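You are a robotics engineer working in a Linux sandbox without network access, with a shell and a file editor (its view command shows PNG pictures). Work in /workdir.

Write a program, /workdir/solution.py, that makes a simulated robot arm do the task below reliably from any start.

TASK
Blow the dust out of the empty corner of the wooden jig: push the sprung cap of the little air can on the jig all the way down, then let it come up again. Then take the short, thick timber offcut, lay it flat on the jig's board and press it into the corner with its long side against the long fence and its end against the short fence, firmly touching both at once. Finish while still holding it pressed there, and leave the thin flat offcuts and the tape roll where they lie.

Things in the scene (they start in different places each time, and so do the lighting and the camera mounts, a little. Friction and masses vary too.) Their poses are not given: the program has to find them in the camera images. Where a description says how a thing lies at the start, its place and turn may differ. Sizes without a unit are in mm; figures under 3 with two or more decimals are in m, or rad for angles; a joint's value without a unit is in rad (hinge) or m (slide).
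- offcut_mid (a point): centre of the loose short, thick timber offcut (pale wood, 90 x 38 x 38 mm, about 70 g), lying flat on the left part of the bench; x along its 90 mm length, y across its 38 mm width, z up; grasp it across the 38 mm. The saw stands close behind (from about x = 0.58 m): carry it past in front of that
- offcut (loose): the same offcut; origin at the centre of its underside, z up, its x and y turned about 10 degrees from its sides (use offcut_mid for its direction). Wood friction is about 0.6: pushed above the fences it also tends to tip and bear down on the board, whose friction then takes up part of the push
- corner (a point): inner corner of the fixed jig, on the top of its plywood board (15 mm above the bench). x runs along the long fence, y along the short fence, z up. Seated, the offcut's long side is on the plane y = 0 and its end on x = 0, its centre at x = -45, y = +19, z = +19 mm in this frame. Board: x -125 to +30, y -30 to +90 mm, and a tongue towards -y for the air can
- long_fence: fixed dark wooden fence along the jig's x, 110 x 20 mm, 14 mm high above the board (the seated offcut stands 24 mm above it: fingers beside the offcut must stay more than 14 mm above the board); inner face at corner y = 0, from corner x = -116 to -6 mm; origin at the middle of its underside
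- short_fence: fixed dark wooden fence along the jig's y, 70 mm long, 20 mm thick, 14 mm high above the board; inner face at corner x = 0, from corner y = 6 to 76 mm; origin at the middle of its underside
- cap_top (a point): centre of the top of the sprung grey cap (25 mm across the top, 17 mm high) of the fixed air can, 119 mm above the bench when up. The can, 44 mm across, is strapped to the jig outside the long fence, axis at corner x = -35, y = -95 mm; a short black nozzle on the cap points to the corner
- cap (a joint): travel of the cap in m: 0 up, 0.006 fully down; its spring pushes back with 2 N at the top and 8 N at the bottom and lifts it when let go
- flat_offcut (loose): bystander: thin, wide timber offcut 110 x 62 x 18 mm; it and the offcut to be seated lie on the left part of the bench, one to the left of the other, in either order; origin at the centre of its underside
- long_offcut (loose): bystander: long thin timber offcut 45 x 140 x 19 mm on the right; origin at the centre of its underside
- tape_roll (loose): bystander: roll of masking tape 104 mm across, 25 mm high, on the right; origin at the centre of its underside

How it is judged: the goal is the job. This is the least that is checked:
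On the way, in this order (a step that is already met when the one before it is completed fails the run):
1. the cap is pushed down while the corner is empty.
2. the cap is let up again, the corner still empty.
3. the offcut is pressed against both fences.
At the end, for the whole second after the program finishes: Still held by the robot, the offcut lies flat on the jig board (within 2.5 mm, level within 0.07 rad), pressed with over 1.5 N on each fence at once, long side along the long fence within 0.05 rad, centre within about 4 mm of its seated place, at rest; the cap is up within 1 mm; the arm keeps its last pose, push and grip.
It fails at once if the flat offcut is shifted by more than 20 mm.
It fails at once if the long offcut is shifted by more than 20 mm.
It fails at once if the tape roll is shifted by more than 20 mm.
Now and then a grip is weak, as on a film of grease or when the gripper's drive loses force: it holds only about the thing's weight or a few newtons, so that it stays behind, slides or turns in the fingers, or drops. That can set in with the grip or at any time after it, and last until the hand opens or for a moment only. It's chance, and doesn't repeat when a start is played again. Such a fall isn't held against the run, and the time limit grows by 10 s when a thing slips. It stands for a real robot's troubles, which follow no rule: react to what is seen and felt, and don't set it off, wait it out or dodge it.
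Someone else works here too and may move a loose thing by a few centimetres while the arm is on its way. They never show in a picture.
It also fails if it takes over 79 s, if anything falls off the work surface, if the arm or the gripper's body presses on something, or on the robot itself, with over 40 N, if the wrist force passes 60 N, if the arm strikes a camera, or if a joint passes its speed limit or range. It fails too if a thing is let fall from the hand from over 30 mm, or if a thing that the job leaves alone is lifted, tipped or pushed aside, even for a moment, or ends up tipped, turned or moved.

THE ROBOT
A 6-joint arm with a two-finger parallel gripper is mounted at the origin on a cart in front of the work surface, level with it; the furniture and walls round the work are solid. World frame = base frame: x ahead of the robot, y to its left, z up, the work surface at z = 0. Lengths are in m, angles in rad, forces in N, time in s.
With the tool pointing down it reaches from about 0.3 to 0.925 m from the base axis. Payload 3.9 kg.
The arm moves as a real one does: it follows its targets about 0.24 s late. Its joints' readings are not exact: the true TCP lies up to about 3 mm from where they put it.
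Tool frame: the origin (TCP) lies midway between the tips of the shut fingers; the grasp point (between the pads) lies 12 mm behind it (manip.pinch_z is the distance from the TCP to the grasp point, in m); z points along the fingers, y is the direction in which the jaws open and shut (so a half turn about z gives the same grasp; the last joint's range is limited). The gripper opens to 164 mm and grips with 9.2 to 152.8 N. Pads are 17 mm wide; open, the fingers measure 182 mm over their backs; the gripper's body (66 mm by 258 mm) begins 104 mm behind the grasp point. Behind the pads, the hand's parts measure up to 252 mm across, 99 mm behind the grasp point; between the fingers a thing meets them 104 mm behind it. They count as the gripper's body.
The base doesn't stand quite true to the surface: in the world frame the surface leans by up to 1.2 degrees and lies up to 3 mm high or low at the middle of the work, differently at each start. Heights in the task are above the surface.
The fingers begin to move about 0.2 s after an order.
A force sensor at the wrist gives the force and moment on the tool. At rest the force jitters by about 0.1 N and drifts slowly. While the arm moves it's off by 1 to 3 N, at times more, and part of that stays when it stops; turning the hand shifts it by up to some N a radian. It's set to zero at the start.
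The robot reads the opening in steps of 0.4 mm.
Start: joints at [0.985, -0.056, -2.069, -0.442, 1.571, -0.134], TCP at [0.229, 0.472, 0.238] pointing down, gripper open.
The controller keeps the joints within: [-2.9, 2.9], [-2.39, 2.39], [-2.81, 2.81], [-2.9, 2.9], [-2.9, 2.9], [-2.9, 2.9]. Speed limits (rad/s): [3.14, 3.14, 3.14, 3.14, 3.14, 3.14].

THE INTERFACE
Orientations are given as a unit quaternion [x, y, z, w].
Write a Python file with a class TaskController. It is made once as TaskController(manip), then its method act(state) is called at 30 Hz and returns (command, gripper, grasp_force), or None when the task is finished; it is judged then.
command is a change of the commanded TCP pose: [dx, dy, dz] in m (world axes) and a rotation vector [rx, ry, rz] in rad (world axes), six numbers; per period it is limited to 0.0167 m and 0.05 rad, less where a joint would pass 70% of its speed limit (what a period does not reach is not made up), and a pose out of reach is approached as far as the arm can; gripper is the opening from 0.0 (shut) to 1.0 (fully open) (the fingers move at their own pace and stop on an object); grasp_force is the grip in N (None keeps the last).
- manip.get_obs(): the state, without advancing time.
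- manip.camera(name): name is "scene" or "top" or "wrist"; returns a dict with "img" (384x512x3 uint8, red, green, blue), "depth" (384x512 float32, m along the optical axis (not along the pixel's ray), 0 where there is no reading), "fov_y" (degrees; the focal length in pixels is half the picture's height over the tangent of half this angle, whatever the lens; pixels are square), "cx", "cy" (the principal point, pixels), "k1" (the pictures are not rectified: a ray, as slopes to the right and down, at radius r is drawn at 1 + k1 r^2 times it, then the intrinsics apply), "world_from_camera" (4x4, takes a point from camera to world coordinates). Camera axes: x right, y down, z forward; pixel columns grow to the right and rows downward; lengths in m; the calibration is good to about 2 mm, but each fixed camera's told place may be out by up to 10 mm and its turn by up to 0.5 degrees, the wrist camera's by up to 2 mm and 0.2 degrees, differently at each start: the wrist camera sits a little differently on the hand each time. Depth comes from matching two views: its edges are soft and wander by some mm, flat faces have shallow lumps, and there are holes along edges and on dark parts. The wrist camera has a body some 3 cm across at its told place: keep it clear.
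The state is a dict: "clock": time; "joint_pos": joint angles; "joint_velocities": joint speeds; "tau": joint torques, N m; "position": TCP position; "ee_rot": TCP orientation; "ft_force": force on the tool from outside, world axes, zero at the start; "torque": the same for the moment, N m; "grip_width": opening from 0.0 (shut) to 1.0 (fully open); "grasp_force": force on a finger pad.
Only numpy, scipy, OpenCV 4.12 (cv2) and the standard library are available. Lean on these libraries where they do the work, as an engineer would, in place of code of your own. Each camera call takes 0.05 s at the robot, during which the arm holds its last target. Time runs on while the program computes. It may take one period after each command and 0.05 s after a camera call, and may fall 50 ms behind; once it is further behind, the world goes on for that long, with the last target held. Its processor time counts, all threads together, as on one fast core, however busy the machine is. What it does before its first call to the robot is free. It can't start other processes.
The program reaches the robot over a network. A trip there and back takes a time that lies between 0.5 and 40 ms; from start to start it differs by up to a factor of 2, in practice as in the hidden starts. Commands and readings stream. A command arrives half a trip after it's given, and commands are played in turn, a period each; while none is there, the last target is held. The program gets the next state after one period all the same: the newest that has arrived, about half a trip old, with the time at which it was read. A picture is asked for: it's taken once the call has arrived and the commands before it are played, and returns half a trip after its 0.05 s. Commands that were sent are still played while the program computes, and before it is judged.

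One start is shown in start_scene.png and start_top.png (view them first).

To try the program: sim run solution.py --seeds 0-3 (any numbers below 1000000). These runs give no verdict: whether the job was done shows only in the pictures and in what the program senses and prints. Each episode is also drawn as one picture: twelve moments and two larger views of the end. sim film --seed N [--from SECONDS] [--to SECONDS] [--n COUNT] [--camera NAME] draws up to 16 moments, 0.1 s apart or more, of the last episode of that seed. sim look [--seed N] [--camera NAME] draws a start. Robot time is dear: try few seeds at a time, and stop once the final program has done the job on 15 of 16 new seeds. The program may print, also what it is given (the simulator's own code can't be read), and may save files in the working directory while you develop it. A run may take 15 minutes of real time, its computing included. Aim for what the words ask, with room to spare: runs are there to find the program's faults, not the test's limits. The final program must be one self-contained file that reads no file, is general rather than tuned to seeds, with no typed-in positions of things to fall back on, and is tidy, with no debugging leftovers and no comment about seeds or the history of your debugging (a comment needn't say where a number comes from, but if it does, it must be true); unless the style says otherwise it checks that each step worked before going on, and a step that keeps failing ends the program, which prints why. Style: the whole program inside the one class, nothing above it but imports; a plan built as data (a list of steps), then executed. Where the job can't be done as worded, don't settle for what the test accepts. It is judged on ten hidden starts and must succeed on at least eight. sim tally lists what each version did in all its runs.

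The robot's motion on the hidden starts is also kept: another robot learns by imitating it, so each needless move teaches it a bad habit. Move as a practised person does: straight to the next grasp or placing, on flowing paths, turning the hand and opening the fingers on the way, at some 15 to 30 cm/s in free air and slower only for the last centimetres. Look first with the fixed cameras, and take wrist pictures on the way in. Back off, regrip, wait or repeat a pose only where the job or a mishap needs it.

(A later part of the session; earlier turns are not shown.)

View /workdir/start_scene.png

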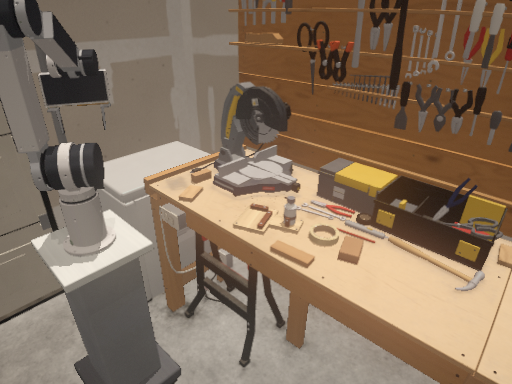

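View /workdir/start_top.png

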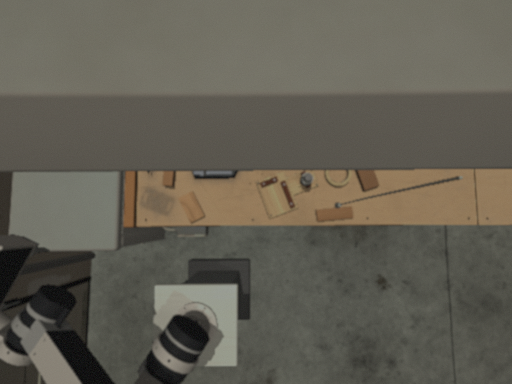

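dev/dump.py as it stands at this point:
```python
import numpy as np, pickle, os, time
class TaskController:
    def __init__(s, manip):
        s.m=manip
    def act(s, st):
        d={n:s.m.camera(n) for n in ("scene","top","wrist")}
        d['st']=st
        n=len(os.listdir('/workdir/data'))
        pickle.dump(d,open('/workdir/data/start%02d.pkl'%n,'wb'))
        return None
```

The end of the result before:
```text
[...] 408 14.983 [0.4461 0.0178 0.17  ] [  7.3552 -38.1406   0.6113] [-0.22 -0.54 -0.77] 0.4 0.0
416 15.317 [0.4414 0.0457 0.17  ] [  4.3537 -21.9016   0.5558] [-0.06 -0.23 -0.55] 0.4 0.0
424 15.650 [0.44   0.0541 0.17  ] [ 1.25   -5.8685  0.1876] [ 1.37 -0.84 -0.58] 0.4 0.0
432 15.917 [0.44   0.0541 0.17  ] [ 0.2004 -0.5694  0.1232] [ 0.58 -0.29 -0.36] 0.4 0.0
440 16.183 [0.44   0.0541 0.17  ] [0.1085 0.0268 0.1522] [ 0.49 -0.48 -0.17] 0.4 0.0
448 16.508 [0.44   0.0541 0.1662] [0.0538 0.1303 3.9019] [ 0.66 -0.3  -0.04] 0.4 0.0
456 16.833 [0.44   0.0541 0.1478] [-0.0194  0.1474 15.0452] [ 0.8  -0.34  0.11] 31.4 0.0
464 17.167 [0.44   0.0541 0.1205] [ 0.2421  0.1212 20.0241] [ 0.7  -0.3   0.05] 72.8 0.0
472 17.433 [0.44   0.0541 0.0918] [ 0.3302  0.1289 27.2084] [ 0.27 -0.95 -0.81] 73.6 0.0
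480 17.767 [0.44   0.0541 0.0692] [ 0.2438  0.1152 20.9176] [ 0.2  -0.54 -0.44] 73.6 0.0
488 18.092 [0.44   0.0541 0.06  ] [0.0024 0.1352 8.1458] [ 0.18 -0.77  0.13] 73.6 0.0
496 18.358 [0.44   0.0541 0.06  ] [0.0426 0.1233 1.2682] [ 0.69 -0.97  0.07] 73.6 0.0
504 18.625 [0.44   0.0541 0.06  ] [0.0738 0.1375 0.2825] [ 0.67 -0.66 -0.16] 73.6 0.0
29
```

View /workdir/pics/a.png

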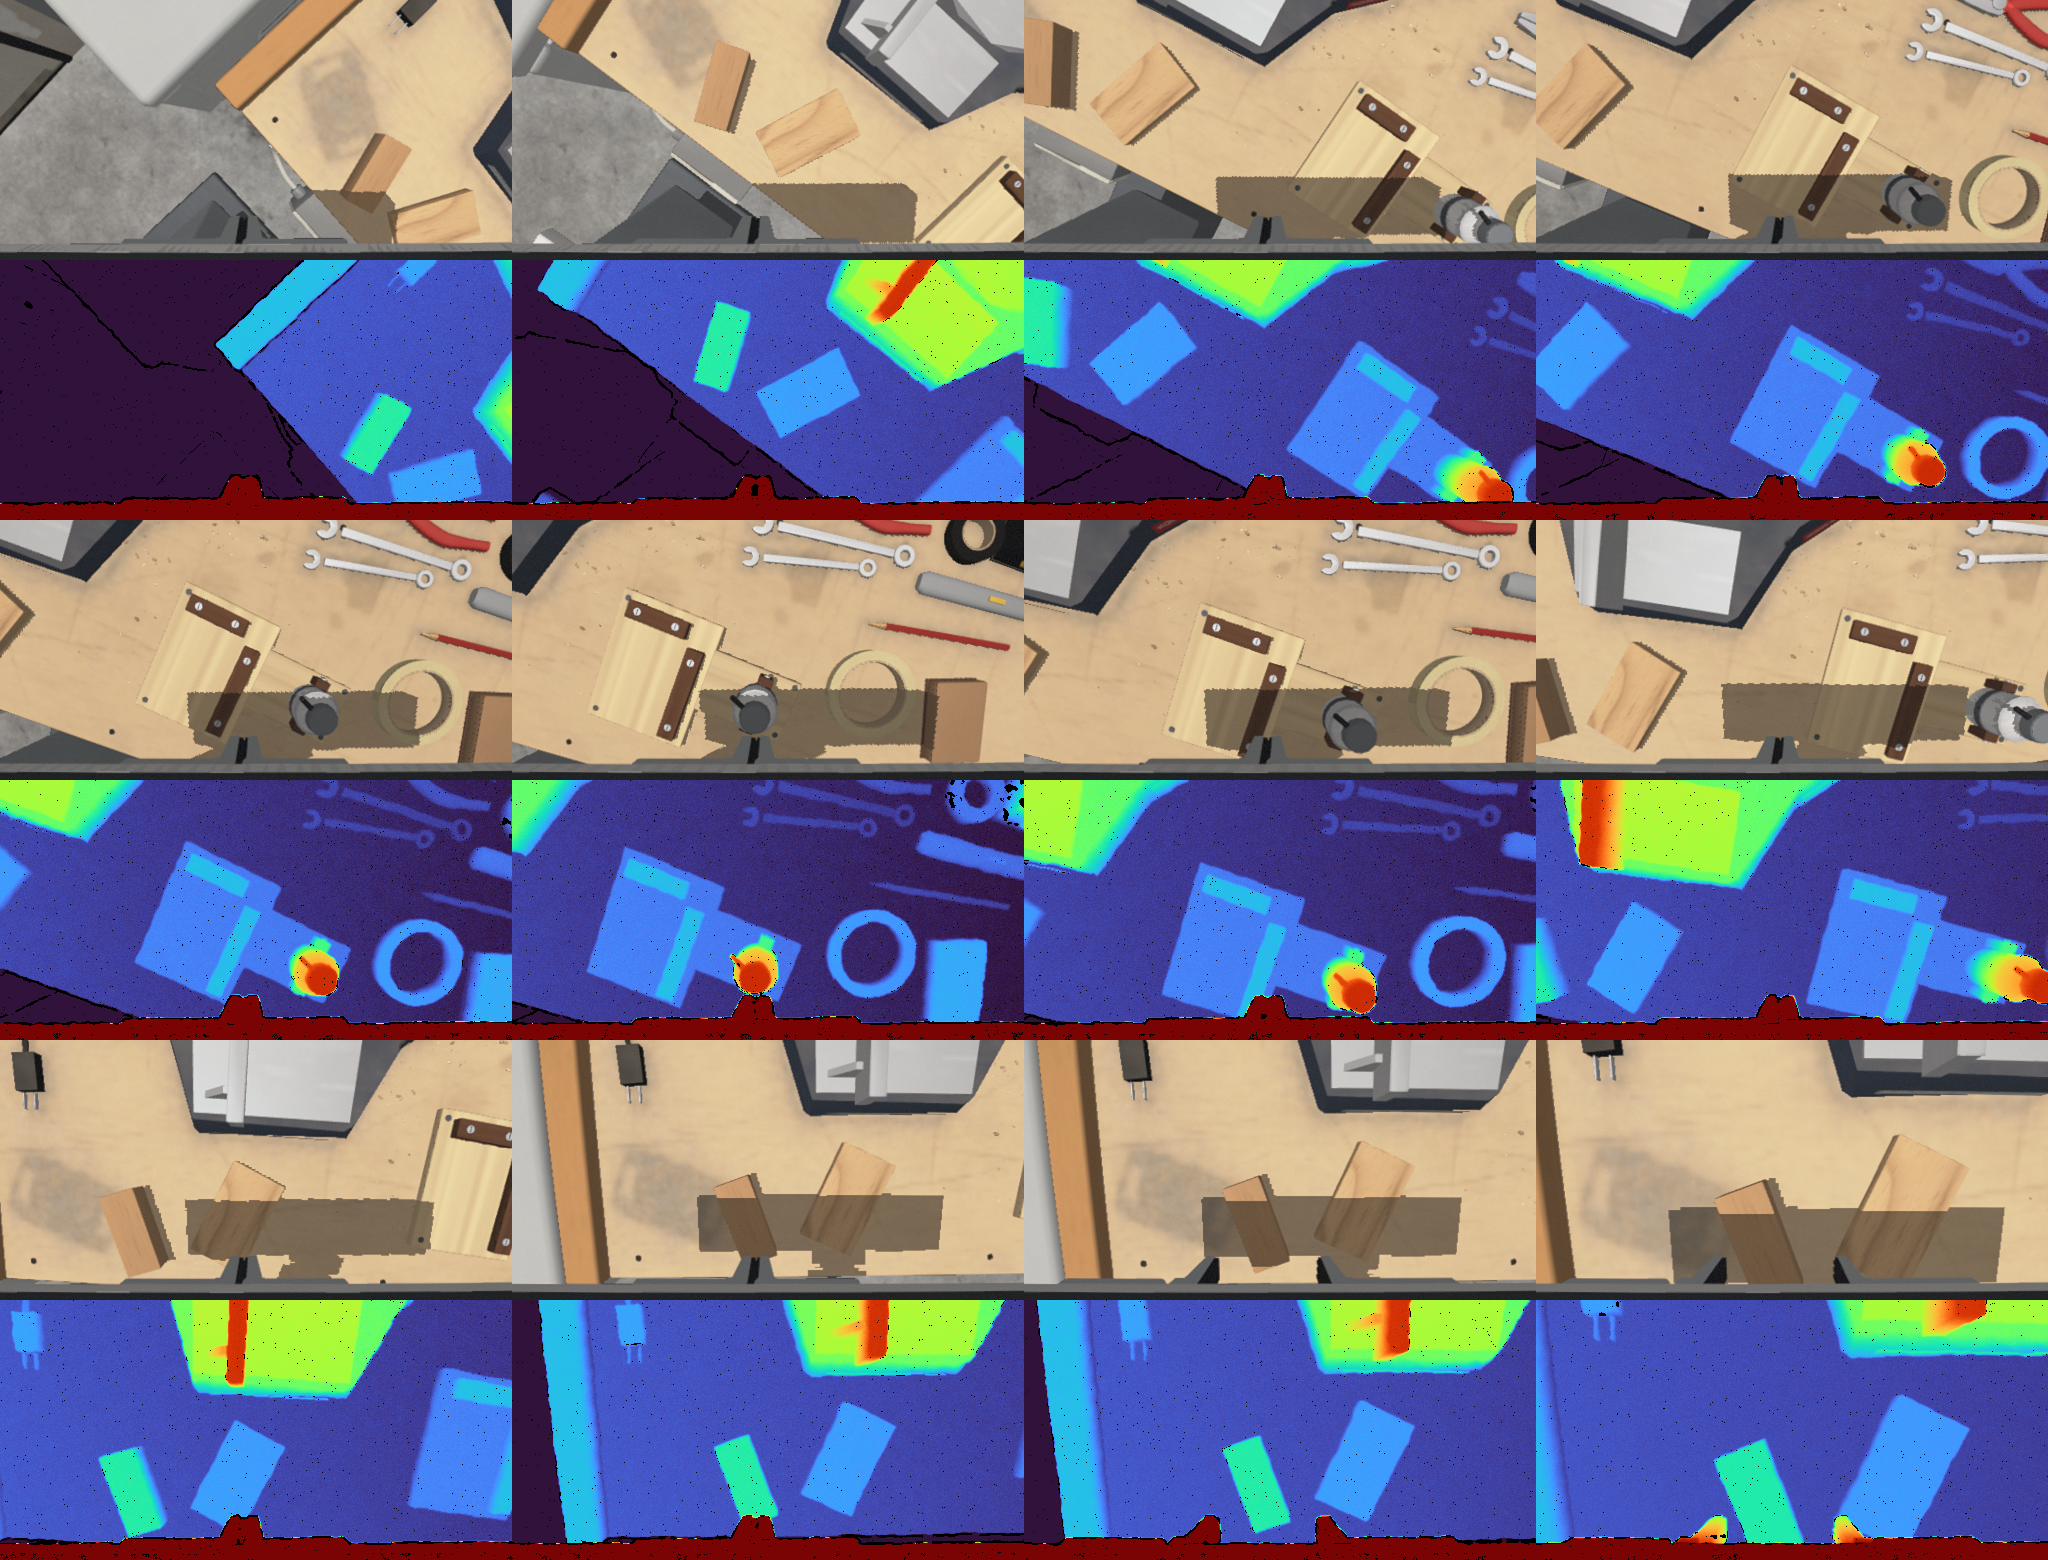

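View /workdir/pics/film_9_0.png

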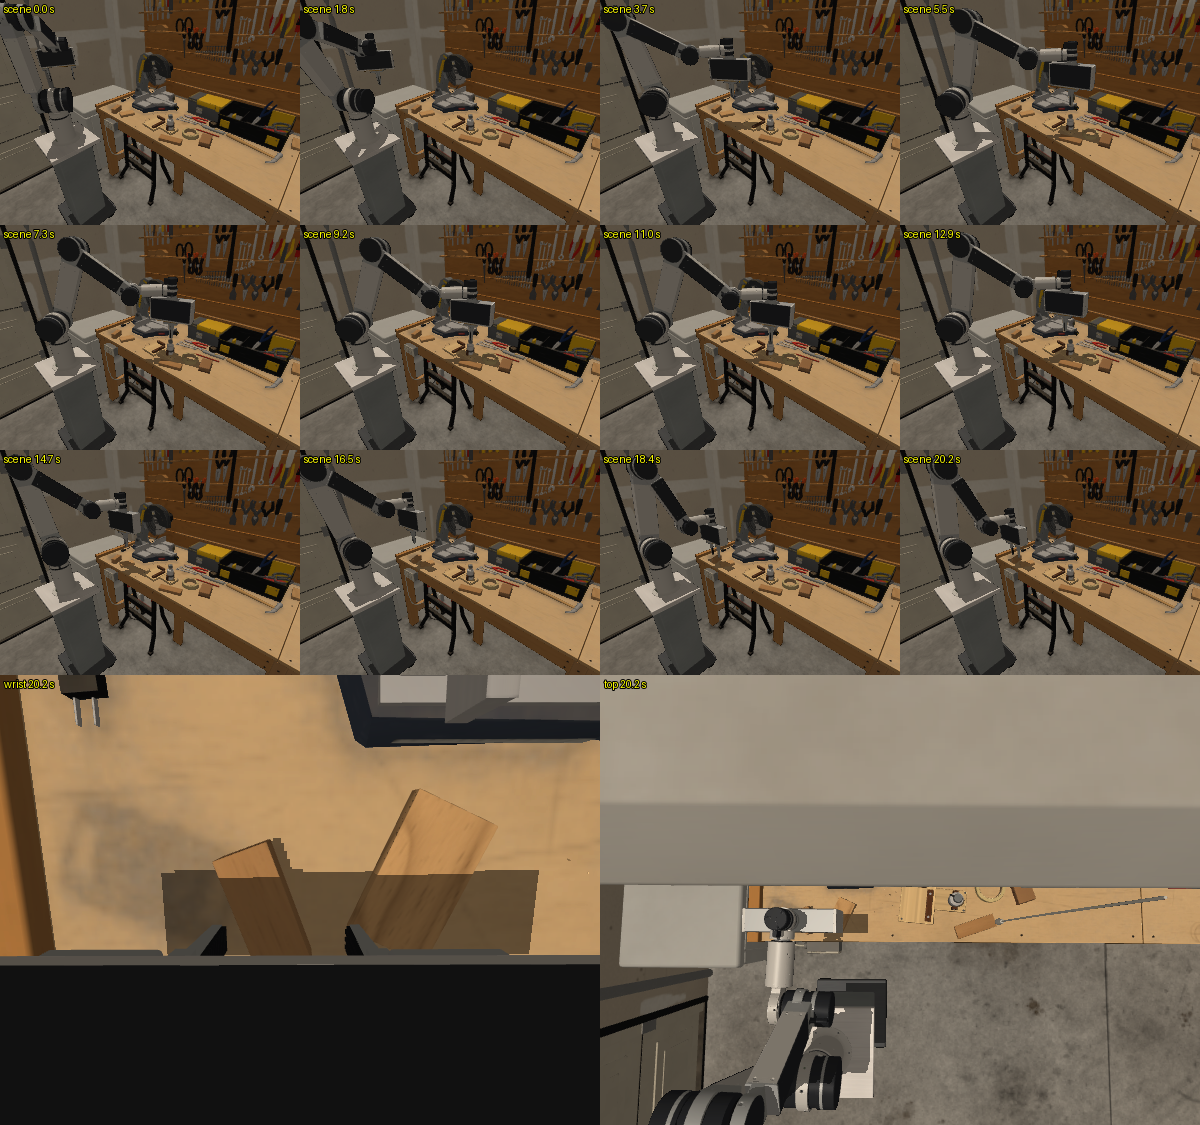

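```bash
cd /workdir; cat > solution.py <<'E'
"""Blow out the jig's corner with the air can, then seat the thick offcut in it and hold it there."""
from collections import Counter, deque
from types import SimpleNamespace

import cv2
import numpy as np
from scipy import ndimage
from scipy.optimize import least_squares
from scipy.spatial.transform import Rotation


class TaskController:
    """Runs a plan of steps. A step is a generator that yields once per control period and
    returns None when it has checked its own success, or else the reason why it failed.
    Poses are 4x4 matrices in the world frame; units are m, rad, N and s."""

    # The things. Rectangles are (centre x, centre y, half x, half y) in the corner's frame.
    OFFCUT_HALF = np.array([0.045, 0.019, 0.019])
    SEAT = np.array([-0.045, 0.019, 0.019])
    BOARD = (-0.0475, 0.030, 0.0775, 0.060)
    FENCES = ((-0.061, -0.010, 0.055, 0.010), (0.010, 0.041, 0.010, 0.035))
    BOARD_HEIGHT = 0.015
    FENCE_HEIGHT = 0.014
    CAN_AXIS = np.array([-0.035, -0.095])
    CAP_HEIGHT = 0.119
    CAP_RADIUS = 0.0125
    CAP_TRAVEL = 0.006

    # The robot.
    DT = 1 / 30
    REACH = (0.3, 0.925)
    FULL_OPENING = 0.164
    HAND_DEPTH = 0.19           # whatever is nearer than this to the wrist camera is the hand
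    FLIP = np.diag([1.0, -1.0, -1.0, 1.0])      # from a z-up frame to the tool pointing down
    # The arm's give in m/N: radial, tangential, vertical.
    COMPLIANCE = np.array([[0.10, 0.0, 0.08], [0.0, 0.12, 0.0], [0.08, 0.0, 0.13]]) * 1e-3

    # How the job is done.
    SPEED = 0.28
    ACCELERATION = 0.6
    BRAKING = 0.35
    TURN_RATE = 1.2
    SWERVE_SPEED = 0.12
    TOUCH_SPEED = 0.009
    OPENINGS = (0.068, 0.058, 0.050)
    GRIP_FORCE = 70.0
    TIP_HEIGHT = 0.020          # fingertips above the offcut's underside: clear of the fences
    CARRY_HEIGHT = 0.060        # offcut's underside above the bench
    LOOK_HEIGHT = 0.125         # fingertips above the bench, for a view of the whole offcut
    CLEARANCE = 0.085           # from the TCP to anything tall
    LANDING = np.array([-0.006, 0.006, 0.004])  # from the seat to where the carry ends
    CAP_FORCE = 13.0
    SEAT_FORCE = np.array([-11.0, 11.0, 3.0])   # on the tool, in the corner's axes
    KNOCK_FORCE = 18.0
    TRIES = 4

    def __init__(self, manip):
        self.manip = manip
        self.state = None
        self.target = None      # commanded TCP pose
        self.goal = None        # pose at which the current path ends
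        self.velocity = np.zeros(3)
        self.opening = self.FULL_OPENING
        self.forces = deque(maxlen=6)
        self.tare = np.zeros(3)
        self.rays = {}
        self.tall = None        # xy of the obstacles to pass in front of
        self.corner = None
        self.cap = None
        self.offcut = None      # pose of the offcut's centre as last seen lying
        self.in_hand = None     # pose of the offcut's centre in the tool frame
        self.seen = False       # whether the latest wrist picture showed what was looked for
        self.execution = self._execute(self._build_plan())

    # ------------------------------------------------------------------ plan

    def _build_plan(self):
        """Each step: its name, what it does, and the step to resume from if it fails."""
        return [
            ("survey", self._survey, "survey"),
            ("reach the cap", self._reach_cap, "reach the cap"),
            ("push the cap", self._push_cap, "reach the cap"),
            ("let the cap up", self._release_cap, "reach the cap"),
            ("reach the offcut", self._reach_offcut, "reach the offcut"),
            ("grip the offcut", self._grip, "reach the offcut"),
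            ("carry it to the jig", self._carry, "reach the offcut"),
            ("lay it on the board", self._lay, "reach the offcut"),
            ("slide it to the long fence", lambda: self._slide(1), "reach the offcut"),
            ("slide it to the short fence", lambda: self._slide(0), "reach the offcut"),
            ("press it into the corner", self._press, "reach the offcut"),
        ]

    def _execute(self, plan):
        names = [name for name, _, _ in plan]
        failures = Counter()
        index = 0
        while index < len(plan):
            name, step, resume = plan[index]
            reason = yield from step()
            if reason is None:
                index += 1
                continue
            failures[name] += 1
            print(f"{self.state['clock']:.1f} s: '{name}' failed: {reason}")
            if failures[name] >= self.TRIES:
                print(f"Giving up: '{name}' failed {self.TRIES} times.")
                return
            index = names.index(resume)
        print(f"{self.state['clock']:.1f} s: the offcut is seated and held.")

    def act(self, state):
        self.state = state
        self.forces.append(np.array(state["ft_force"]))
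        if self.target is None:
            self.target = self._tool()
        before = self.target.copy()
        try:
            next(self.execution)
        except StopIteration:
            return None
        command = np.r_[self.target[:3, 3] - before[:3, 3], self._turn(before, self.target)]
        return command, self.opening / self.FULL_OPENING, self.GRIP_FORCE

    # ------------------------------------------------------------------ steps

    def _survey(self):
        """Find the jig, the offcut and the tall obstacles roughly with the scene camera."""
        view = self._view("scene")
        yield
        self.corner = self._spot_jig(view)
        if self.corner is None:
            return "the scene camera shows no jig"
        self.cap = self._apply(self.corner, [*self.CAN_AXIS, self.CAP_HEIGHT - self.BOARD_HEIGHT])
        self.offcut = self._spot_offcut(view)
        if self.offcut is None:
            return "the scene camera shows no thick offcut"
        tall = view.points[view.solid & (view.height > 0.05) & (view.height < 0.12)][:, :2]
        behind = tall[:, 0] > min(self.offcut[0, 3], self.corner[0, 3])
        self.tall = tall[behind & (np.linalg.norm(tall - self.cap[:2], axis=1) > 0.06)]

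    def _reach_cap(self):
        """Bring the shut fingertips to just above the cap, measuring the jig on the way in."""
        def aim():
            # Turned a little towards the fences, so that the wrist camera sees both whole.
            self.goal = self.corner @ self._pose(Rotation.from_euler("z", 0.5)) @ self.FLIP
            self.goal[:3, 3] = self.cap + [0, 0, 0.003]

        def look():
            self.seen = self._measure_jig(self._view("wrist"))
            aim()

        self.opening = 0.0
        aim()
        above = self.goal[:3, 3] + [0, 0, 0.05]
        start = self.target[:3, 3]
        vias = [[*start[:2], above[2]]] if start[2] < above[2] else []
        reason = yield from self._travel(vias + [above], settle=0.02, end_speed=0.012,
                                         look=look, look_at=(0.13, 0.035))
        return reason or (None if self.seen else "the wrist camera doesn't show the cap and fences")

    def _push_cap(self):
        """Push until the cap's stop is felt. The target's lead over the arm shrinks as the spring
        pushes back, so the lagging arm meets the stop gently."""
        self._zero_force()
        top, extra = self.cap[2], 0.0
        for _ in self._periods(5.0):
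            force, z = self._force()[2], self.state["position"][2]
            if force < 1.5:
                top = z
            if force > self.CAP_FORCE:
                return None if top - z > 0.7 * self.CAP_TRAVEL else "stopped short of the cap's travel"
            if z < self.cap[2] - self.CAP_TRAVEL - 0.006:
                return "missed the cap"
            extra += 0.0008 * self.DT * (force > 7.0)
            lead = np.interp(force, [2.0, 6.5], [0.0045, 0.0014]) + extra
            self.target[2, 3] = max(self.target[2, 3] - 0.016 * self.DT, z - lead)
            yield
        return "the cap's stop wasn't felt"

    def _release_cap(self):
        """Lift off towards the offcut and see that the cap has come up."""
        self.velocity = np.zeros(3)
        onward = self._unit(self.offcut[:3, 3] - self.cap) * [0.04, 0.04, 0]
        above = self.cap + [0, 0, 0.03]
        self.goal = self.target.copy()
        self.goal[:3, 3] = above + onward
        yield from self._travel([above], end_speed=self.SPEED, guarded=False)
        view = self._view("wrist")
        near = np.linalg.norm(view.points[..., :2] - self.cap[:2], axis=2) < self.CAP_RADIUS
        heights = view.height[near & (view.height < self.CAP_HEIGHT + 0.004)]
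        if len(heights) < 20 or np.median(heights) < self.CAP_HEIGHT - self.CAP_TRAVEL / 2:
            return "the cap isn't seen up again"

    def _reach_offcut(self):
        """Bring the open fingers round the offcut, following it in the wrist pictures."""
        def aim():
            self.goal = self._grasp_pose(heading)

        def look():
            view = self._view("wrist")
            found = self._measure_offcut(view, self.offcut)
            self.seen = found is not None
            if self.seen:
                self.offcut = found
                aim()
                self.opening = self._free_opening(view)

        def lost():
            return None if self.seen else "the wrist camera doesn't show the offcut"

        if self.opening == 0.0 and self.in_hand is None:
            self.opening = self.OPENINGS[0]
        else:
            yield from self._let_go()
        # Of the two half turns, the one that leaves the least turning at the jig.
        heading = self._grasp_pose(self.corner[:3, 0])[:3, 0]
        aim()
        look()
        step = self._apply(np.linalg.inv(self.target), self.goal[:3, 3])
        if self.seen and abs(step[1]) < 0.008 and np.linalg.norm(step) < 0.05 \
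                and np.linalg.norm(self._turn(self.target, self.goal)) < 0.3:
            return (yield from self._travel([], speed=0.08))

        start = self.target[:3, 3]
        above = np.array([*self.goal[:2, 3], self._bench_z() + self.LOOK_HEIGHT])
        lift = max(above[2] - start[2], 0.0)
        risen = start + [0, 0, lift]
        vias = ([risen] if lift else []) + self._detour(risen, above) + [above]
        reason = yield from self._travel(vias, lift=min(lift, 0.03), settle=0.035, look=look,
                                         look_at=(0.2, 0.09, 0.035), last_check=lost)
        if reason and not self.seen:
            found = self._spot_offcut(self._view("scene"))
            self.offcut = self.offcut if found is None else found
        return reason

    def _grip(self):
        """Shut the fingers and check that they have the offcut across its width."""
        for _ in self._periods(0.3):
            if np.linalg.norm(self.state["position"] - self.target[:3, 3]) < 0.008:
                break
            yield
        self.opening = 0.0
        self.in_hand = np.linalg.inv(self.target) @ self._facing(self.offcut, self.target[:3, 0])
        widths = deque(maxlen=4)
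        for _ in self._periods(1.5):
            widths.append(self._width())
            stopped = len(widths) == widths.maxlen and np.ptp(widths) < 0.0005
            if stopped and (self._holding() or self.state["grasp_force"] > 5.0):
                break
            yield
        return None if self._holding() else f"the fingers stopped at {self._width() * 1000:.0f} mm"

    def _carry(self):
        """Carry the offcut to just above the board, a little off both fences."""
        def aim():
            self.goal = self._hand_over_seat(self.LANDING)

        def look():
            self._measure_in_hand()
            aim()

        def dropped():
            return None if self._holding() else "the offcut slipped out of the fingers"

        def unseen():
            return None if self.seen else "the offcut isn't seen in the fingers"

        look()
        start, end = self.target[:3, 3], self.goal[:3, 3]
        offset = self._offcut_from_seat()[:3, 3]
        if np.abs(offset[:2]).max() < 0.03 and abs(offset[2]) < 0.004:
            self.goal = self._hand_over_seat(np.clip(offset, [-1, 0.002, 0.002], [-0.002, 1, 0.002]))
            self._zero_force()
            return (yield from self._travel([], speed=0.05, watch=dropped))

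        height = max(self._bench_z() + self.CARRY_HEIGHT + self.TIP_HEIGHT, start[2] + 0.04)
        risen = np.array([*start[:2], height])
        above = np.array([*(end[:2] + 0.015 * self.corner[:2, 1]), height])
        vias = [risen] + self._detour(risen, above) + [above]
        reason = yield from self._travel(vias, lift=0.035, settle=0.02, end_speed=self.TOUCH_SPEED,
                                         look=look, look_at=(0.12, 0.025), watch=dropped)
        return reason

    def _lay(self):
        """Lower the offcut until the board is felt, and see that it lies flat in a sound grip."""
        for _ in self._periods(0.5):
            if np.linalg.norm(self.state["position"] - self.target[:3, 3]) < 0.005:
                break
            self.target[:3, 3] -= self.corner[:3, 2] * self.TOUCH_SPEED * self.DT
            yield
        self._zero_force()
        reason = yield from self._touch(2, 2.5, 0.003)
        if reason is None:
            # Just off the board, so that its friction isn't taken for a fence.
            self.target[:3, 3] += self.corner[:3, 2] * 0.0005
        return reason or self._check_lying()

    def _slide(self, axis):
        """Slide along one of the corner's axes until the fence across it is felt."""
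        return (yield from self._touch(axis, 5.0, 0.004))

    def _press(self):
        """Build up the push on both fences and the board until it is steady."""
        start = self.state["position"].copy()
        steady = 0
        for _ in self._periods(5.0):
            error = self.SEAT_FORCE - self.corner[:3, :3].T @ self._force()
            steady = steady + 1 if np.abs(error).max() < 1.5 else 0
            if not self._holding() or np.linalg.norm(self.state["position"] - start) > 0.004:
                return "the offcut slides in the fingers"
            if steady * self.DT > 0.3:
                return self._check_lying() or self._check_seated()
            self.target[:3, 3] -= 1.6 * self.DT * self._give(error)
            yield
        return "the push doesn't become steady"

    # ------------------------------------------------------------------ checks and recovery

    def _check_lying(self):
        if not self._measure_in_hand():
            return "the offcut isn't seen in the fingers"
        pose = self._offcut_from_seat()
        tips = self._apply(np.linalg.inv(self.corner), self.state["position"])[2]
        if np.linalg.norm(pose[:2, 2]) > 0.04 or abs(pose[2, 3]) > 0.003:
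            return "the offcut doesn't lie flat on the board"
        if abs(tips - self.TIP_HEIGHT - 0.0015) > 0.0055 or abs(self.in_hand[0, 3]) > 0.02:
            return "the offcut has shifted in the fingers"

    def _check_seated(self):
        pose = self._offcut_from_seat()
        if np.linalg.norm(pose[:2, 3]) > 0.0035 or abs(pose[1, 0]) > 0.04:
            return "the offcut isn't seen square in the corner"

    def _let_go(self):
        """After a mishap: take the load off and open the fingers."""
        self._halt()
        if self.in_hand is not None:
            self.offcut = self._tool() @ self.in_hand
            self.offcut[2, 3] = min(self.offcut[2, 3], self.corner[2, 3] + self.SEAT[2])
        self.in_hand = None
        self.opening = self.OPENINGS[0]
        for _ in self._periods(0.8):
            if self._width() > self.OPENINGS[-1]:
                break
            yield

    # ------------------------------------------------------------------ motion

    def _travel(self, vias, speed=SPEED, end_speed=0.0, lift=0.0, settle=0.0, look=None, look_at=(),
                watch=None, last_check=None, guarded=True):
        """Follow a rounded path through the vias to self.goal.

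        look() is called at the given distances from the end and may change the goal. The turn
        and any such change are made between the first `lift` and the last `settle` of the path.
        watch() is asked every period and last_check() after the last look; a reason from either
        ends the move."""
        planned = self.goal[:3, 3].copy()
        path, along = self._rounded([self.target[:3, 3], *vias, planned])
        pending = [d for d in look_at if d < along[-1]] or list(look_at[-1:])
        shift, done, pace = np.zeros(3), 0.0, np.linalg.norm(self.velocity)
        while True:
            left = along[-1] - done
            reason = watch and watch()
            if guarded and np.linalg.norm(self.state["ft_force"]) > self.KNOCK_FORCE:
                reason = "the hand ran into something"
            if not reason and pending and left <= pending[0]:
                pending.pop(0)
                look()
                reason = None if pending else last_check and last_check()
            if reason:
                self._halt()
                return reason

            swerve = self.goal[:3, 3] - planned - shift
            turn = self._turn(self.target, self.goal)
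            needed = max(np.linalg.norm(swerve) / self.SWERVE_SPEED, np.linalg.norm(turn) / self.TURN_RATE)
            if left <= 0 and needed < 1e-3:
                self.velocity *= end_speed > 0
                return None
            room = max(left - settle, 0.0)
            pace = min(speed, pace + self.ACCELERATION * self.DT,
                       np.sqrt(end_speed ** 2 + 2 * self.BRAKING * left),
                       room / needed if needed > 0.05 else np.inf)
            if done >= min(lift, along[-1] - settle):
                share = self.DT / max(needed, room / max(pace, 0.02), self.DT)
                shift += share * swerve
                self.target[:3, :3] = Rotation.from_rotvec(share * turn).as_matrix() @ self.target[:3, :3]
            done = min(done + pace * self.DT, along[-1])
            position = shift + [np.interp(done, along, coordinate) for coordinate in path.T]
            self.velocity = (position - self.target[:3, 3]) / self.DT
            self.target[:3, 3] = position
            yield

    @staticmethod
    def _rounded(corners):
        """A polyline with rounded corners and unchanged ends, and the distance along it."""
        def distances(points):
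            return np.r_[0.0, np.cumsum(np.linalg.norm(np.diff(points, axis=0), axis=1))]

        spacing, sigma = 0.002, 8
        corners = np.array(corners)
        along = distances(corners)
        samples = np.linspace(0, along[-1], int(along[-1] / spacing) + 2)
        path = np.column_stack([np.interp(samples, along, coordinate) for coordinate in corners.T])
        pad = 4 * sigma
        path = np.pad(path, ((pad, pad), (0, 0)), mode="reflect", reflect_type="odd")
        path = ndimage.gaussian_filter1d(path, sigma, axis=0)[pad:-pad]
        return path, distances(path)

    def _detour(self, start, end):
        """Vias from start to end, bowed towards the robot as far as the tall obstacles require."""
        share = np.linspace(0.15, 0.85, 8)
        line = start + share[:, None] * (end - start)
        bow = 4 * share * (1 - share)
        aside = line[:, 1, None] - self.tall[:, 1]
        limit = self.tall[:, 0] - np.sqrt(np.maximum(self.CLEARANCE ** 2 - aside ** 2, 0))
        excess = np.where(np.abs(aside) < self.CLEARANCE, line[:, 0, None] - limit, 0).max(axis=1, initial=0)
        line[:, 0] -= bow * min((excess / bow).max(), 0.25 * np.linalg.norm(end - start))
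        return list(line)

    def _touch(self, axis, force, overrun):
        """Move the held offcut along one of the corner's axes towards the seat until `force` is
        felt. Going `overrun` beyond the seat means that the fingers slide on it."""
        outward = self.corner[:3, axis] * np.sign(self.SEAT_FORCE[axis])
        for _ in self._periods(5.0):
            if not self._holding():
                return "the offcut slipped out of the fingers"
            if self._force() @ outward > force:
                # Take back the lead, which the lagging arm would turn into a hard push.
                lead = (self.state["position"] - self.target[:3, 3]) @ outward
                self.target[:3, 3] += outward * (lead - 0.0002 * (axis != 2))
                return None
            if self._offcut_from_seat()[axis, 3] * np.sign(self.SEAT_FORCE[axis]) < -overrun:
                return "the offcut slides in the fingers"
            self.target[:3, 3] -= outward * self.TOUCH_SPEED * self.DT
            yield
        return "no contact was felt"

    def _halt(self):
        """Make the target where the arm is, within what one command can do."""
        back = self.state["position"] - self.target[:3, 3]
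        self.target[:3, 3] += back * min(1.0, 0.015 / max(np.linalg.norm(back), 1e-9))
        self.velocity = np.zeros(3)

    def _give(self, force):
        """How far the arm gives, in world axes, under a force in the corner's axes."""
        x, y, _ = self.state["position"]
        radial = Rotation.from_euler("z", np.arctan2(y, x)).as_matrix()
        return radial @ self.COMPLIANCE @ radial.T @ self.corner[:3, :3] @ force

    def _periods(self, seconds):
        return range(round(seconds / self.DT))

    # ------------------------------------------------------------------ poses and readings

    def _grasp_pose(self, heading):
        """The tool pose across the middle of the lying offcut, jaws level, x towards heading."""
        along = self._facing(self.offcut, heading)[:3, 0]
        across = self._unit(np.cross(self.corner[:3, 2], along))
        pose = self._frame(self.offcut[:3, 3], along, np.cross(along, across))
        pose[:3, 3] += pose[:3, 2] * (self.TIP_HEIGHT - self.OFFCUT_HALF[2])
        return pose @ self.FLIP

    def _hand_over_seat(self, offset):
        """The tool pose that holds the offcut level and square at an offset from its seat."""
        # The flat pads leave the offcut free only to slide and to pitch between them.
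        pitch = np.arcsin(self.in_hand[2, 0])
        pose = self.corner @ self._pose(Rotation.from_euler("y", -pitch)) @ self.FLIP
        pose[:3, 3] = self._apply(self.corner, self.SEAT + offset) - pose[:3, :3] @ self.in_hand[:3, 3]
        return pose

    def _offcut_from_seat(self):
        pose = np.linalg.inv(self.corner) @ self._tool() @ self.in_hand
        pose[:3, 3] -= self.SEAT
        return pose

    def _bench_z(self):
        return self.corner[2, 3] - self.BOARD_HEIGHT

    def _tool(self):
        return self._pose(Rotation.from_quat(self.state["ee_rot"]), self.state["position"])

    def _width(self):
        return self.state["grip_width"] * self.FULL_OPENING

    def _holding(self):
        return abs(self._width() - 2 * self.OFFCUT_HALF[1]) < 0.004

    def _zero_force(self):
        self.tare = np.mean(self.forces, axis=0)

    def _force(self):
        return self.forces[-1] - self.tare

    # ------------------------------------------------------------------ perception

    def _view(self, name):
        """Take a picture: world points, their heights above the bench (NaN where unknown), masks."""
        shot = self.manip.camera(name)
        rows, columns = shot["depth"].shape
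        focal = rows / 2 / np.tan(np.radians(shot["fov_y"]) / 2)
        matrix = np.array([[focal, 0, shot["cx"]], [0, focal, shot["cy"]], [0, 0, 1]])
        if name not in self.rays:
            pixels = np.dstack(np.meshgrid(np.arange(columns), np.arange(rows))).astype(np.float32)
            slopes = cv2.undistortPoints(pixels.reshape(-1, 1, 2), matrix, np.array([shot["k1"], 0, 0, 0]))
            self.rays[name] = np.dstack([slopes.reshape(rows, columns, 2), np.ones((rows, columns), np.float32)])
        depth = cv2.medianBlur(shot["depth"], 5 if name == "wrist" else 3)
        camera = np.array(shot["world_from_camera"])
        points = cv2.transform(self.rays[name] * depth[..., None], camera[:3])
        radius = np.hypot(points[..., 0], points[..., 1])
        reachable = (depth > self.HAND_DEPTH) & (points[..., 0] > self.REACH[0]) & (radius < self.REACH[1])
        up, level = self._fit_bench(points[::4, ::4][reachable[::4, ::4]])
        height = np.where(depth > 0, points @ up.astype(np.float32) - np.float32(level), np.nan)
        step = cv2.morphologyEx(depth, cv2.MORPH_GRADIENT, np.ones((3, 3)))
        colour = cv2.blur(shot["img"], (3, 3)).astype(np.float32)
        return SimpleNamespace(
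            points=points, height=height, up=up, level=level, camera=camera, matrix=matrix, k1=shot["k1"],
            reachable=reachable, solid=reachable & (step < 0.035),
            wood=colour[..., 0] > 1.2 * colour[..., 2] + 5)

    @staticmethod
    def _fit_bench(points):
        """The bench as a plane: up . p = level."""
        points = points[np.abs(points[:, 2]) < 0.035].astype(float)
        if len(points) < 100:
            return np.array([0.0, 0.0, 1.0]), 0.0
        terms = np.c_[points[:, :2], np.ones(len(points))]
        plane = np.array([0.0, 0.0, np.percentile(points[:, 2], 30)])
        for tolerance in (0.009, 0.006, 0.004, 0.004, 0.003):
            near = np.abs(terms @ plane - points[:, 2]) < tolerance
            plane = np.linalg.lstsq(terms[near], points[near, 2], rcond=None)[0]
        normal = np.array([-plane[0], -plane[1], 1.0])
        return normal / np.linalg.norm(normal), plane[2] / np.linalg.norm(normal)

    def _spot_jig(self, view):
        """The corner's rough pose: try everything as tall as the can for the can."""
        points = view.points[view.solid & (view.height > 0.075) & (view.height < self.CAP_HEIGHT)]
        cells, counts = np.unique(np.round(points[:, :2] / 0.03), axis=0, return_counts=True)
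        matches = []
        for cell in cells[counts >= 8]:
            front = np.median(points[np.linalg.norm(points[:, :2] - cell * 0.03, axis=1) < 0.04], axis=0)
            axis = front + 0.012 * self._unit((front - view.camera[:3, 3]) * [1, 1, 0])
            matches.append(self._match_jig(view, axis, np.radians(np.arange(-180, 180, 4))))
        misfit, corner = min(matches, key=lambda match: match[0], default=(np.inf, None))
        return corner if misfit < 0.55 else None

    def _match_jig(self, view, can, yaws):
        """Turn the jig's relief about the can's axis to fit the picture: misfit (0 to 1), pose."""
        grid = np.mgrid[-0.14:0.045:0.01, -0.025:0.11:0.01].reshape(2, -1).T
        on_fence = self._outside(grid, self.FENCES) < 0
        relief = np.where(self._outside(grid, [self.BOARD]) < 0, self.FENCE_HEIGHT * on_fence, -self.BOARD_HEIGHT)
        foot = can - view.up * (can @ view.up - view.level - self.BOARD_HEIGHT)
        frames = self._frame(foot, [1, 0, 0], view.up) @ np.array(
            [self._pose(turn) for turn in Rotation.from_euler("z", yaws)])
        frames[:, :3, 3] -= frames[:, :3, :2] @ self.CAN_AXIS
        local = np.linalg.inv(view.camera) @ frames @ np.c_[grid, relief, np.ones(len(grid))].T
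        slopes = local[:, :2] / local[:, 2:3]
        slopes *= 1 + view.k1 * (slopes ** 2).sum(axis=1, keepdims=True)
        pixels = (slopes * view.matrix[0, 0] + view.matrix[:2, 2:]).astype(np.float32)
        found = cv2.remap(view.height, pixels[:, 0], pixels[:, 1], cv2.INTER_NEAREST, borderValue=np.nan)
        misfit = np.fmin(np.abs(found - relief - self.BOARD_HEIGHT) / 0.01, 1.0)
        misfit = np.average(misfit, axis=1, weights=1 + 2 * on_fence)
        return misfit.min(), frames[misfit.argmin()]

    def _spot_offcut(self, view):
        """The offcut's rough pose: the wooden blob of its height and size nearest the jig's open side."""
        labels, _ = ndimage.label(view.reachable & (view.height > 0.03))
        poses = []
        for label, window in enumerate(ndimage.find_objects(labels), 1):
            blob = labels[window] == label
            points, top = view.points[window][blob], np.percentile(view.height[window][blob], 80)
            if len(points) < 30 or not 0.0345 < top < 0.06 or view.wood[window][blob].mean() < 0.7:
                continue
            centre, size, axis = self._bounding_box(points[:, :2])
            if 0.065 < size[0] < 0.125 and size[1] < 0.07 and centre[1] > self.cap[1]:
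                z = np.percentile(points[:, 2], 80) - self.OFFCUT_HALF[2]
                poses.append(self._frame([*centre, z], [*axis, 0], view.up))
        return min(poses, key=lambda pose: np.linalg.norm(pose[:3, 3] - self.corner[:3, 3]), default=None)

    def _measure_jig(self, view):
        """Refine the cap's place and the corner's pose from the edges of the cap and the fences."""
        near = np.linalg.norm(view.points[..., :2] - self.cap[:2].astype(np.float32), axis=2) < 0.05
        top = near & (np.abs(view.height - self.CAP_HEIGHT) < 0.004)
        top = cv2.morphologyEx(top.astype(np.uint8), cv2.MORPH_OPEN, np.ones((9, 9))) > 0
        if top.sum() < 150:
            return False
        cap = np.median(view.points[top], axis=0).astype(float)
        rim = view.points[self._edges(near, view.height - np.median(view.height[top]))][:, :2]
        if len(rim) < 30:
            return False
        cap[:2] = least_squares(lambda centre: np.linalg.norm(rim - centre, axis=1) - self.CAP_RADIUS,
                                cap[:2], loss="cauchy", f_scale=0.001).x

        yaw = np.arctan2(self.corner[1, 0], self.corner[0, 0])
        _, corner = self._match_jig(view, cap, yaw + np.radians(np.arange(-15, 16)))
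        above = view.height - (self.BOARD_HEIGHT + self.FENCE_HEIGHT)
        edges = self._apply(np.linalg.inv(corner), view.points[self._edges(view.wood, above)])[:, :2]
        edges = edges[self._outside(edges, self.FENCES) < 0.008]
        if len(edges) < 150:
            return False
        correction, misfit = self._fit_outline(edges, self.FENCES)
        corner = corner @ correction
        if misfit > 0.0015 or np.linalg.norm(self._apply(np.linalg.inv(corner), cap)[:2] - self.CAN_AXIS) > 0.006:
            return False
        self.corner, self.cap = corner, cap
        return True

    def _measure_offcut(self, view, expected, held=False):
        """The pose of the offcut's centre from its top face, which may be tilted or partly hidden."""
        points = np.ascontiguousarray(view.points[::2, ::2])
        normals = np.cross(cv2.Sobel(points, -1, 0, 1, ksize=5), cv2.Sobel(points, -1, 1, 0, ksize=5))
        upward = normals[..., 2] > 0.75 * np.linalg.norm(normals, axis=2)
        wood = view.wood & view.reachable
        near = np.linalg.norm(points - expected[:3, 3], axis=2) < (0.08 if held else 0.25)
        labels, count = ndimage.label(upward & near & (wood & (view.height > 0.026))[::2, ::2])
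        sizes = np.bincount(labels.ravel(), minlength=count + 1)
        faces = [points[labels == label] for label in np.flatnonzero(sizes[1:] > 80) + 1]
        faces.sort(key=lambda face: np.linalg.norm(face.mean(axis=0) - expected[:3, 3]))
        for face in faces[:4]:
            pose = self._fit_top_face(view, wood, face.astype(float))
            if pose is not None:
                return pose
        return None

    def _fit_top_face(self, view, wood, face):
        """The offcut's pose if these points lie on its top face, else None."""
        inliers = face
        for _ in range(3):
            middle = inliers.mean(axis=0)
            normal = np.linalg.svd(inliers - middle, full_matrices=False)[2][2]
            off = np.abs((face - middle) @ normal)
            inliers = face[off <= max(np.percentile(off, 70), 0.001)]
        plane = self._frame(middle, [1, 0, 0], normal * np.sign(normal[2]))
        centre, size, axis = self._bounding_box(self._apply(np.linalg.inv(plane), inliers)[:, :2])
        if middle @ view.up - view.level < 0.033 or size[0] > 0.1 or not 0.024 < size[1] < 0.044:
            return None
        plane = plane @ self._frame([*centre, 0], [*axis, 0], [0, 0, 1])
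        local = cv2.transform(view.points, np.linalg.inv(plane)[:3])
        around = (np.abs(local[..., 0]) < size[0] / 2 + 0.008) & (np.abs(local[..., 1]) < size[1] / 2 + 0.008)
        above = np.where(np.isnan(view.height), np.nan, local[..., 2])
        edges = local[self._edges(wood & around, above)][:, :2]
        if len(edges) < 60:
            return None
        # Either end may be the hidden one; a short visible piece may also lie either way round.
        outline = [(0, 0, *self.OFFCUT_HALF[:2])]
        starts = [self._frame(end * (self.OFFCUT_HALF[0] - length / 2 - 0.002) * way, way, [0, 0, 1])
                  for way, length in zip(np.eye(3), size) for end in (-1, 1)]
        seen_from = [self._apply(np.linalg.inv(start), np.c_[edges, np.zeros(len(edges))])[:, :2] for start in starts]
        best = np.argmin([np.abs(self._outside(points, outline)).mean() for points in seen_from])
        correction, misfit = self._fit_outline(seen_from[best], outline)
        fitted = (seen_from[best] - correction[:2, 3]) @ correction[:2, :2]
        on_end = (np.abs(np.abs(fitted[:, 0]) - self.OFFCUT_HALF[0]) < 0.003) & (np.abs(fitted[:, 1]) < 0.014)
        if misfit > 0.002 or on_end.sum() < 8:
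            return None
        pose = plane @ starts[best] @ correction
        pose[:3, 3] -= pose[:3, 2] * self.OFFCUT_HALF[2]
        return pose

    def _measure_in_hand(self):
        """Update the offcut's pose in the fingers from a wrist picture."""
        view = self._view("wrist")
        tool = view.camera @ self.tool_in_camera
        found = self._measure_offcut(view, tool @ self.in_hand, held=True)
        self.seen = found is not None
        if self.seen:
            self.in_hand = np.linalg.inv(tool) @ self._facing(found, tool[:3, 0])
        return self.seen

    def _free_opening(self, view):
        """The widest opening at which the fingers come down clear of the offcut's neighbours."""
        low = view.points[::2, ::2][view.height[::2, ::2] < 0.06]
        x, y, z = self._apply(np.linalg.inv(self.goal), low).T
        beside = np.abs(y[(np.abs(x) < 0.014) & (z < 0.004)])
        for opening in self.OPENINGS:
            if np.sum((beside > 0.026) & (beside < opening / 2 + 0.014)) < 5:
                break
        return opening

    @staticmethod
    def _edges(region, above):
        """Pixels on the rim of a level face (above = 0) where it drops away and isn't just hidden."""
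        face = (np.abs(above) < 0.004).astype(np.uint8)
        rim = face > cv2.erode(face, np.ones((3, 3)))
        lower = cv2.dilate((above < -0.007).astype(np.uint8), np.ones((7, 7))) > 0
        hidden = cv2.dilate((above > 0.005).astype(np.uint8), np.ones((9, 9))) > 0
        return region & rim & lower & ~hidden

    def _fit_outline(self, edges, rectangles):
        """The planar move that lays the rectangles' outline on the edge points, and the misfit."""
        def residuals(move):
            x, y, yaw, swell = move
            turn = np.array([[np.cos(yaw), -np.sin(yaw)], [np.sin(yaw), np.cos(yaw)]])
            return self._outside((edges - [x, y]) @ turn, rectangles) - swell

        fit = least_squares(residuals, np.zeros(4), loss="soft_l1", f_scale=0.001,
                            x_scale=[0.001, 0.001, 0.02, 0.001], max_nfev=20)
        x, y, yaw, swell = fit.x
        misfit = np.abs(fit.fun).mean() + abs(swell) / 2
        return self._pose(Rotation.from_euler("z", yaw), [x, y, 0]), misfit

    # ------------------------------------------------------------------ geometry

    @staticmethod
    def _outside(points, rectangles):
        """How far each point lies outside the nearest rectangle; negative inside."""
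        return np.min([(np.abs(points - r[:2]) - r[2:]).max(axis=1) for r in rectangles], axis=0)

    @staticmethod
    def _bounding_box(points):
        """Centre, (long, short) sides and long direction of the least rectangle round the points."""
        centre, size, angle = cv2.minAreaRect(points.astype(np.float32))
        angle = np.radians(angle + 90 * (size[1] > size[0]))
        return np.array(centre), sorted(size, reverse=True), np.array([np.cos(angle), np.sin(angle)])

    @staticmethod
    def _pose(rotation, position=(0, 0, 0)):
        pose = np.eye(4)
        pose[:3, :3], pose[:3, 3] = rotation.as_matrix(), position
        return pose

    def _frame(self, origin, x_hint, up):
        pose = np.eye(4)
        across = self._unit(np.cross(up, x_hint))
        pose[:3] = np.column_stack([np.cross(across, up), across, up, origin])
        return pose

    @staticmethod
    def _facing(pose, heading):
        """The pose, or its half turn about z, whichever has its x towards the heading."""
        return pose if pose[:3, 0] @ heading >= 0 else pose @ np.diag([-1.0, -1.0, 1.0, 1.0])

    @staticmethod
    def _turn(start, end):
        return Rotation.from_matrix(end[:3, :3] @ start[:3, :3].T).as_rotvec()

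    @staticmethod
    def _apply(pose, points):
        return np.asarray(points) @ pose[:3, :3].T + pose[:3, 3]

    @staticmethod
    def _unit(vector):
        return vector / np.linalg.norm(vector)
E
python3 - <<'E'
import re
s=open('/workdir/solution.py').read()
s=s.replace('''        view = self._view("scene")
        yield
''','''        self.tool_in_camera = np.linalg.inv(self._view("wrist").camera) @ self._tool()
        view = self._view("scene")
        yield
''').replace('''        self.rays = {}
''','''        self.rays = {}
        self.tool_in_camera = None
''')
open('/workdir/solution.py','w').write(s)
E
cat > dev/t1.py <<'E'
import sys,pickle,time,numpy as np
sys.path.insert(0,'/workdir')
from solution import *
np.set_printoptions(precision=1,suppress=True,linewidth=220)
class M:
    def camera(s,n): return s.c
m=M()
def d(T): return None if T is None else (T[:3,3]*1000,round(float(np.degrees(np.arctan2(T[1,0],T[0,0]))),2),T[:2,2]*1000)
for n in range(8):
    D=pickle.load(open('/workdir/data/start%02d.pkl'%n,'rb'));c=TaskController(m);m.c=D['scene']
    t=time.process_time();v=c._view('scene');t1=time.process_time();c.corner=c._spot_jig(v);t2=time.process_time()
    c.cap=c._apply(c.corner,[*c.CAN_AXIS,.104])
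    print(n,d(c.corner),c._match_jig(v,c.cap,np.radians(np.arange(-180,180,4)))[0],d(c._spot_offcut(v)),'%.3f %.3f'%(t1-t,t2-t1))
log,pics=pickle.load(open('/workdir/data/ex08.pkl','rb'))
c=TaskController(m);m.c=pics[0][2];v=c._view('scene');C=c.corner=c._spot_jig(v);K=c.cap=c._apply(c.corner,[*c.CAN_AXIS,.104]);O=c._spot_offcut(v)
for n,t,p,st in pics[1:]:
    m.c=p;c.corner=C;c.cap=K
    t0=time.process_time();v=c._view('wrist');t1=time.process_time();ok=c._measure_jig(v);t2=time.process_time();o=c._measure_offcut(v,O);t3=time.process_time()
    print('%.1f'%t,st['position']*1000,(d(c.corner),c.cap*1000) if ok else '-',d(o),np.array([t1-t0,t2-t1,t3-t2])*1000)
E
OMP_NUM_THREADS=1 OPENBLAS_NUM_THREADS=1 python3 dev/t1.py
```

```text
0 (array([ 553.3, -346.3,   24.4]), -0.0, array([ -0.3, -16.9])) 0.402244520925823 (array([451. ,  65.4,  35. ]), 21.3, array([ -0.3, -16.9])) 0.026 0.039
1 (array([ 563.7, -305.5,   13.2]), 28.0, array([10.3, -3.7])) 0.3294388409329237 (array([533.7, 144.3,  18.3]), 142.52, array([10.3, -3.7])) 0.024 0.035
2 (array([ 569.3, -290.2,   11. ]), 16.0, array([-24.6,  -1.4])) 0.3301802871407136 (array([504.6, 130.5,  13.5]), 135.6, array([-24.6,  -1.4])) 0.020 0.041
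3 (array([ 572.4, -308.2,   13.8]), -0.01, array([ -8.8, -21. ])) 0.3868686352764152 (array([563.6, 153.5,  27. ]), 110.75, array([ -8.8, -21. ])) 0.020 0.038
4 (array([ 568. , -299.9,   18. ]), -0.0, array([16.3,  3.9])) 0.38120646990901796 (array([414.8, 143.4,  21.1]), 114.43, array([16.3,  3.9])) 0.021 0.039
5 (array([ 541.2, -272.7,   24.1]), 8.0, array([11.3, -4.9])) 0.3793153875369644 (array([458.3, -29.4,  32.7]), 149.14, array([11.3, -4.9])) 0.020 0.037
6 (array([ 512.3, -174.6,   11.3]), 8.0, array([  1.1, -12. ])) 0.4332600355137294 (array([438.9,  45.7,  18.3]), 104.24, array([  1.1, -12. ])) 0.021 0.052
7 (array([ 515.6, -215.4,   15.3]), 3.99, array([ -8.9, -18.6])) 0.4220256690281725 (array([498.3, 146.2,  27.3]), 40.4, array([ -8.9, -18.6])) 0.019 0.040
0.4 [229.9 471.1 239.2] - None [19.5  4.7 12.6]
0.8 [236.6 449.8 237.5] - None [5.7 5.  4.1]
1.2 [251.1 404.8 235.2] - None [6.  4.5 4.7]
1.6 [271.9 339.9 231.9] - None [4.8 4.6 5.5]
1.9 [297.8 259.4 227.6] - (array([449.9,  70. ,  26.9]), 19.23, array([ 2.6, -9.8])) [5.3 4.6 8. ]
2.3 [327.1 167.6 222.6] - (array([450. ,  69.4,  26.8]), 19.4, array([  4.8, -11. ])) [5.5 4.7 8.6]
2.7 [357.9  69.3 217.3] - (array([449.4,  67.8,  26.7]), 19.87, array([ 3.5, -2.2])) [5.1 5.  8.9]
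3.1 [388.7 -30.7 211.1] - (array([448.5,  66.6,  26.4]), 19.57, array([ 4.4, -9. ])) [5.6 4.7 8.7]
3.5 [ 419.7 -129.7  206.3] - (array([448.1,  66. ,  26.2]), 19.47, array([  4.6, -13.1])) [5.7 4.8 9.4]
3.9 [ 448.6 -222.1  201.6] ((array([ 563.9, -343.6,   16.9]), -4.83, array([  6.5, -11.4])), array([ 522.9, -435.6,  119.6])) (array([447.3,  64.6,  26.2]), 20.73, array([  9., -15.])) [ 6.1 13.2  9.2]
4.3 [ 474.1 -303.4  197.4] ((array([ 563.2, -344.7,   16.6]), -5.08, array([  6.4, -11.6])), array([ 520.7, -436.1,  119.4])) None [ 5.9 12.8  3.3]
4.7 [ 495.  -369.8  194. ] ((array([ 562.6, -344.9,   16.5]), -5.03, array([  6.6, -11.8])), array([ 520.9, -436.6,  119.1])) None [ 5.9 11.7  3.3]
5.1 [ 510.3 -416.4  191.6] ((array([ 562.4, -345.1,   16.4]), -4.88, array([  6.4, -12.1])), array([ 521. , -437.1,  119. ])) None [ 5.7 12.2  3.2]
6.0 [ 518.2 -440.7  190.1] ((array([ 562.5, -344.8,   16.4]), -4.7, array([  6.4, -12.2])), array([ 520.7, -437.6,  119. ])) None [ 5.7 12.1  3.4]
12.4 [ 522.6 -435.2  169.7] ((array([ 562.5, -344.7,   16.3]), -4.68, array([  6.5, -12. ])), array([ 521.4, -437.5,  119. ])) None [ 5.9 16.6  4.2]
12.8 [ 518.2 -410.3  169.8] ((array([ 562.8, -344.8,   16.3]), -4.79, array([  6.4, -12. ])), array([ 520.6, -437.2,  118.9])) None [ 6.6 13.   3.4]
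13.2 [ 510.  -360.2  170. ] ((array([ 562.8, -344.7,   16.4]), -4.94, array([  6.2, -12. ])), array([ 521.1, -436.4,  119. ])) None [ 5.9 12.3  3.3]
13.6 [ 498.8 -292.   170.1] ((array([ 563. , -344.4,   16.6]), -5.12, array([  6. , -12.1])), array([ 521. , -436. ,  119.2])) None [ 5.8 12.4  3.4]
14.0 [ 485.8 -213.3  170.3] ((array([ 563.7, -343.9,   16.7]), -5.26, array([  6.2, -11.9])), array([ 521.8, -435. ,  119.2])) None [ 5.7 12.9  3.4]
14.4 [ 472.5 -132.4  170.5] - (array([447.5,  66. ,  26.2]), 19.94, array([  6.2, -11.8])) [6.  4.9 8.8]
14.8 [459.9 -57.4 170.6] - (array([448.1,  66.5,  26.2]), 20.38, array([  6.7, -10.6])) [5.9 5.  9. ]
15.2 [449.4   3.4 170.5] - (array([448.1,  66.7,  26.2]), 20.52, array([  7.5, -17.9])) [6.  5.  9.1]
15.6 [442.3  42.6 170.3] - (array([448.9,  67.4,  26.2]), 19.83, array([  1.8, -11.1])) [5.8 4.7 8.4]
16.3 [440.1  54.2 170.1] - (array([448.9,  67.5,  26.2]), 20.3, array([  3.1, -12.1])) [5.8 4.6 8.6]
16.7 [440.   54.2 168.5] - (array([448.8,  67.3,  26.2]), 19.94, array([  2.9, -11.8])) [5.5 4.6 8.5]
17.1 [440.3  54.2 149.2] - (array([449.1,  67.5,  26.1]), 19.69, array([  4.2, -14.7])) [5.8 4.7 8.8]
17.5 [440.4  54.3 115.8] - (array([448.8,  67.5,  25.8]), 20.12, array([ 2.8, -9.1])) [5.8 4.7 8.5]
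17.9 [440.2  54.3  82.1] - (array([449.1,  67.4,  25.5]), 20.33, array([  3.7, -10.5])) [6.1 5.1 9. ]
18.8 [440.1  54.3  60.2] - (array([448.7,  67.3,  25.3]), 20.39, array([  3.1, -10.5])) [ 6.1  5.  10. ]
```

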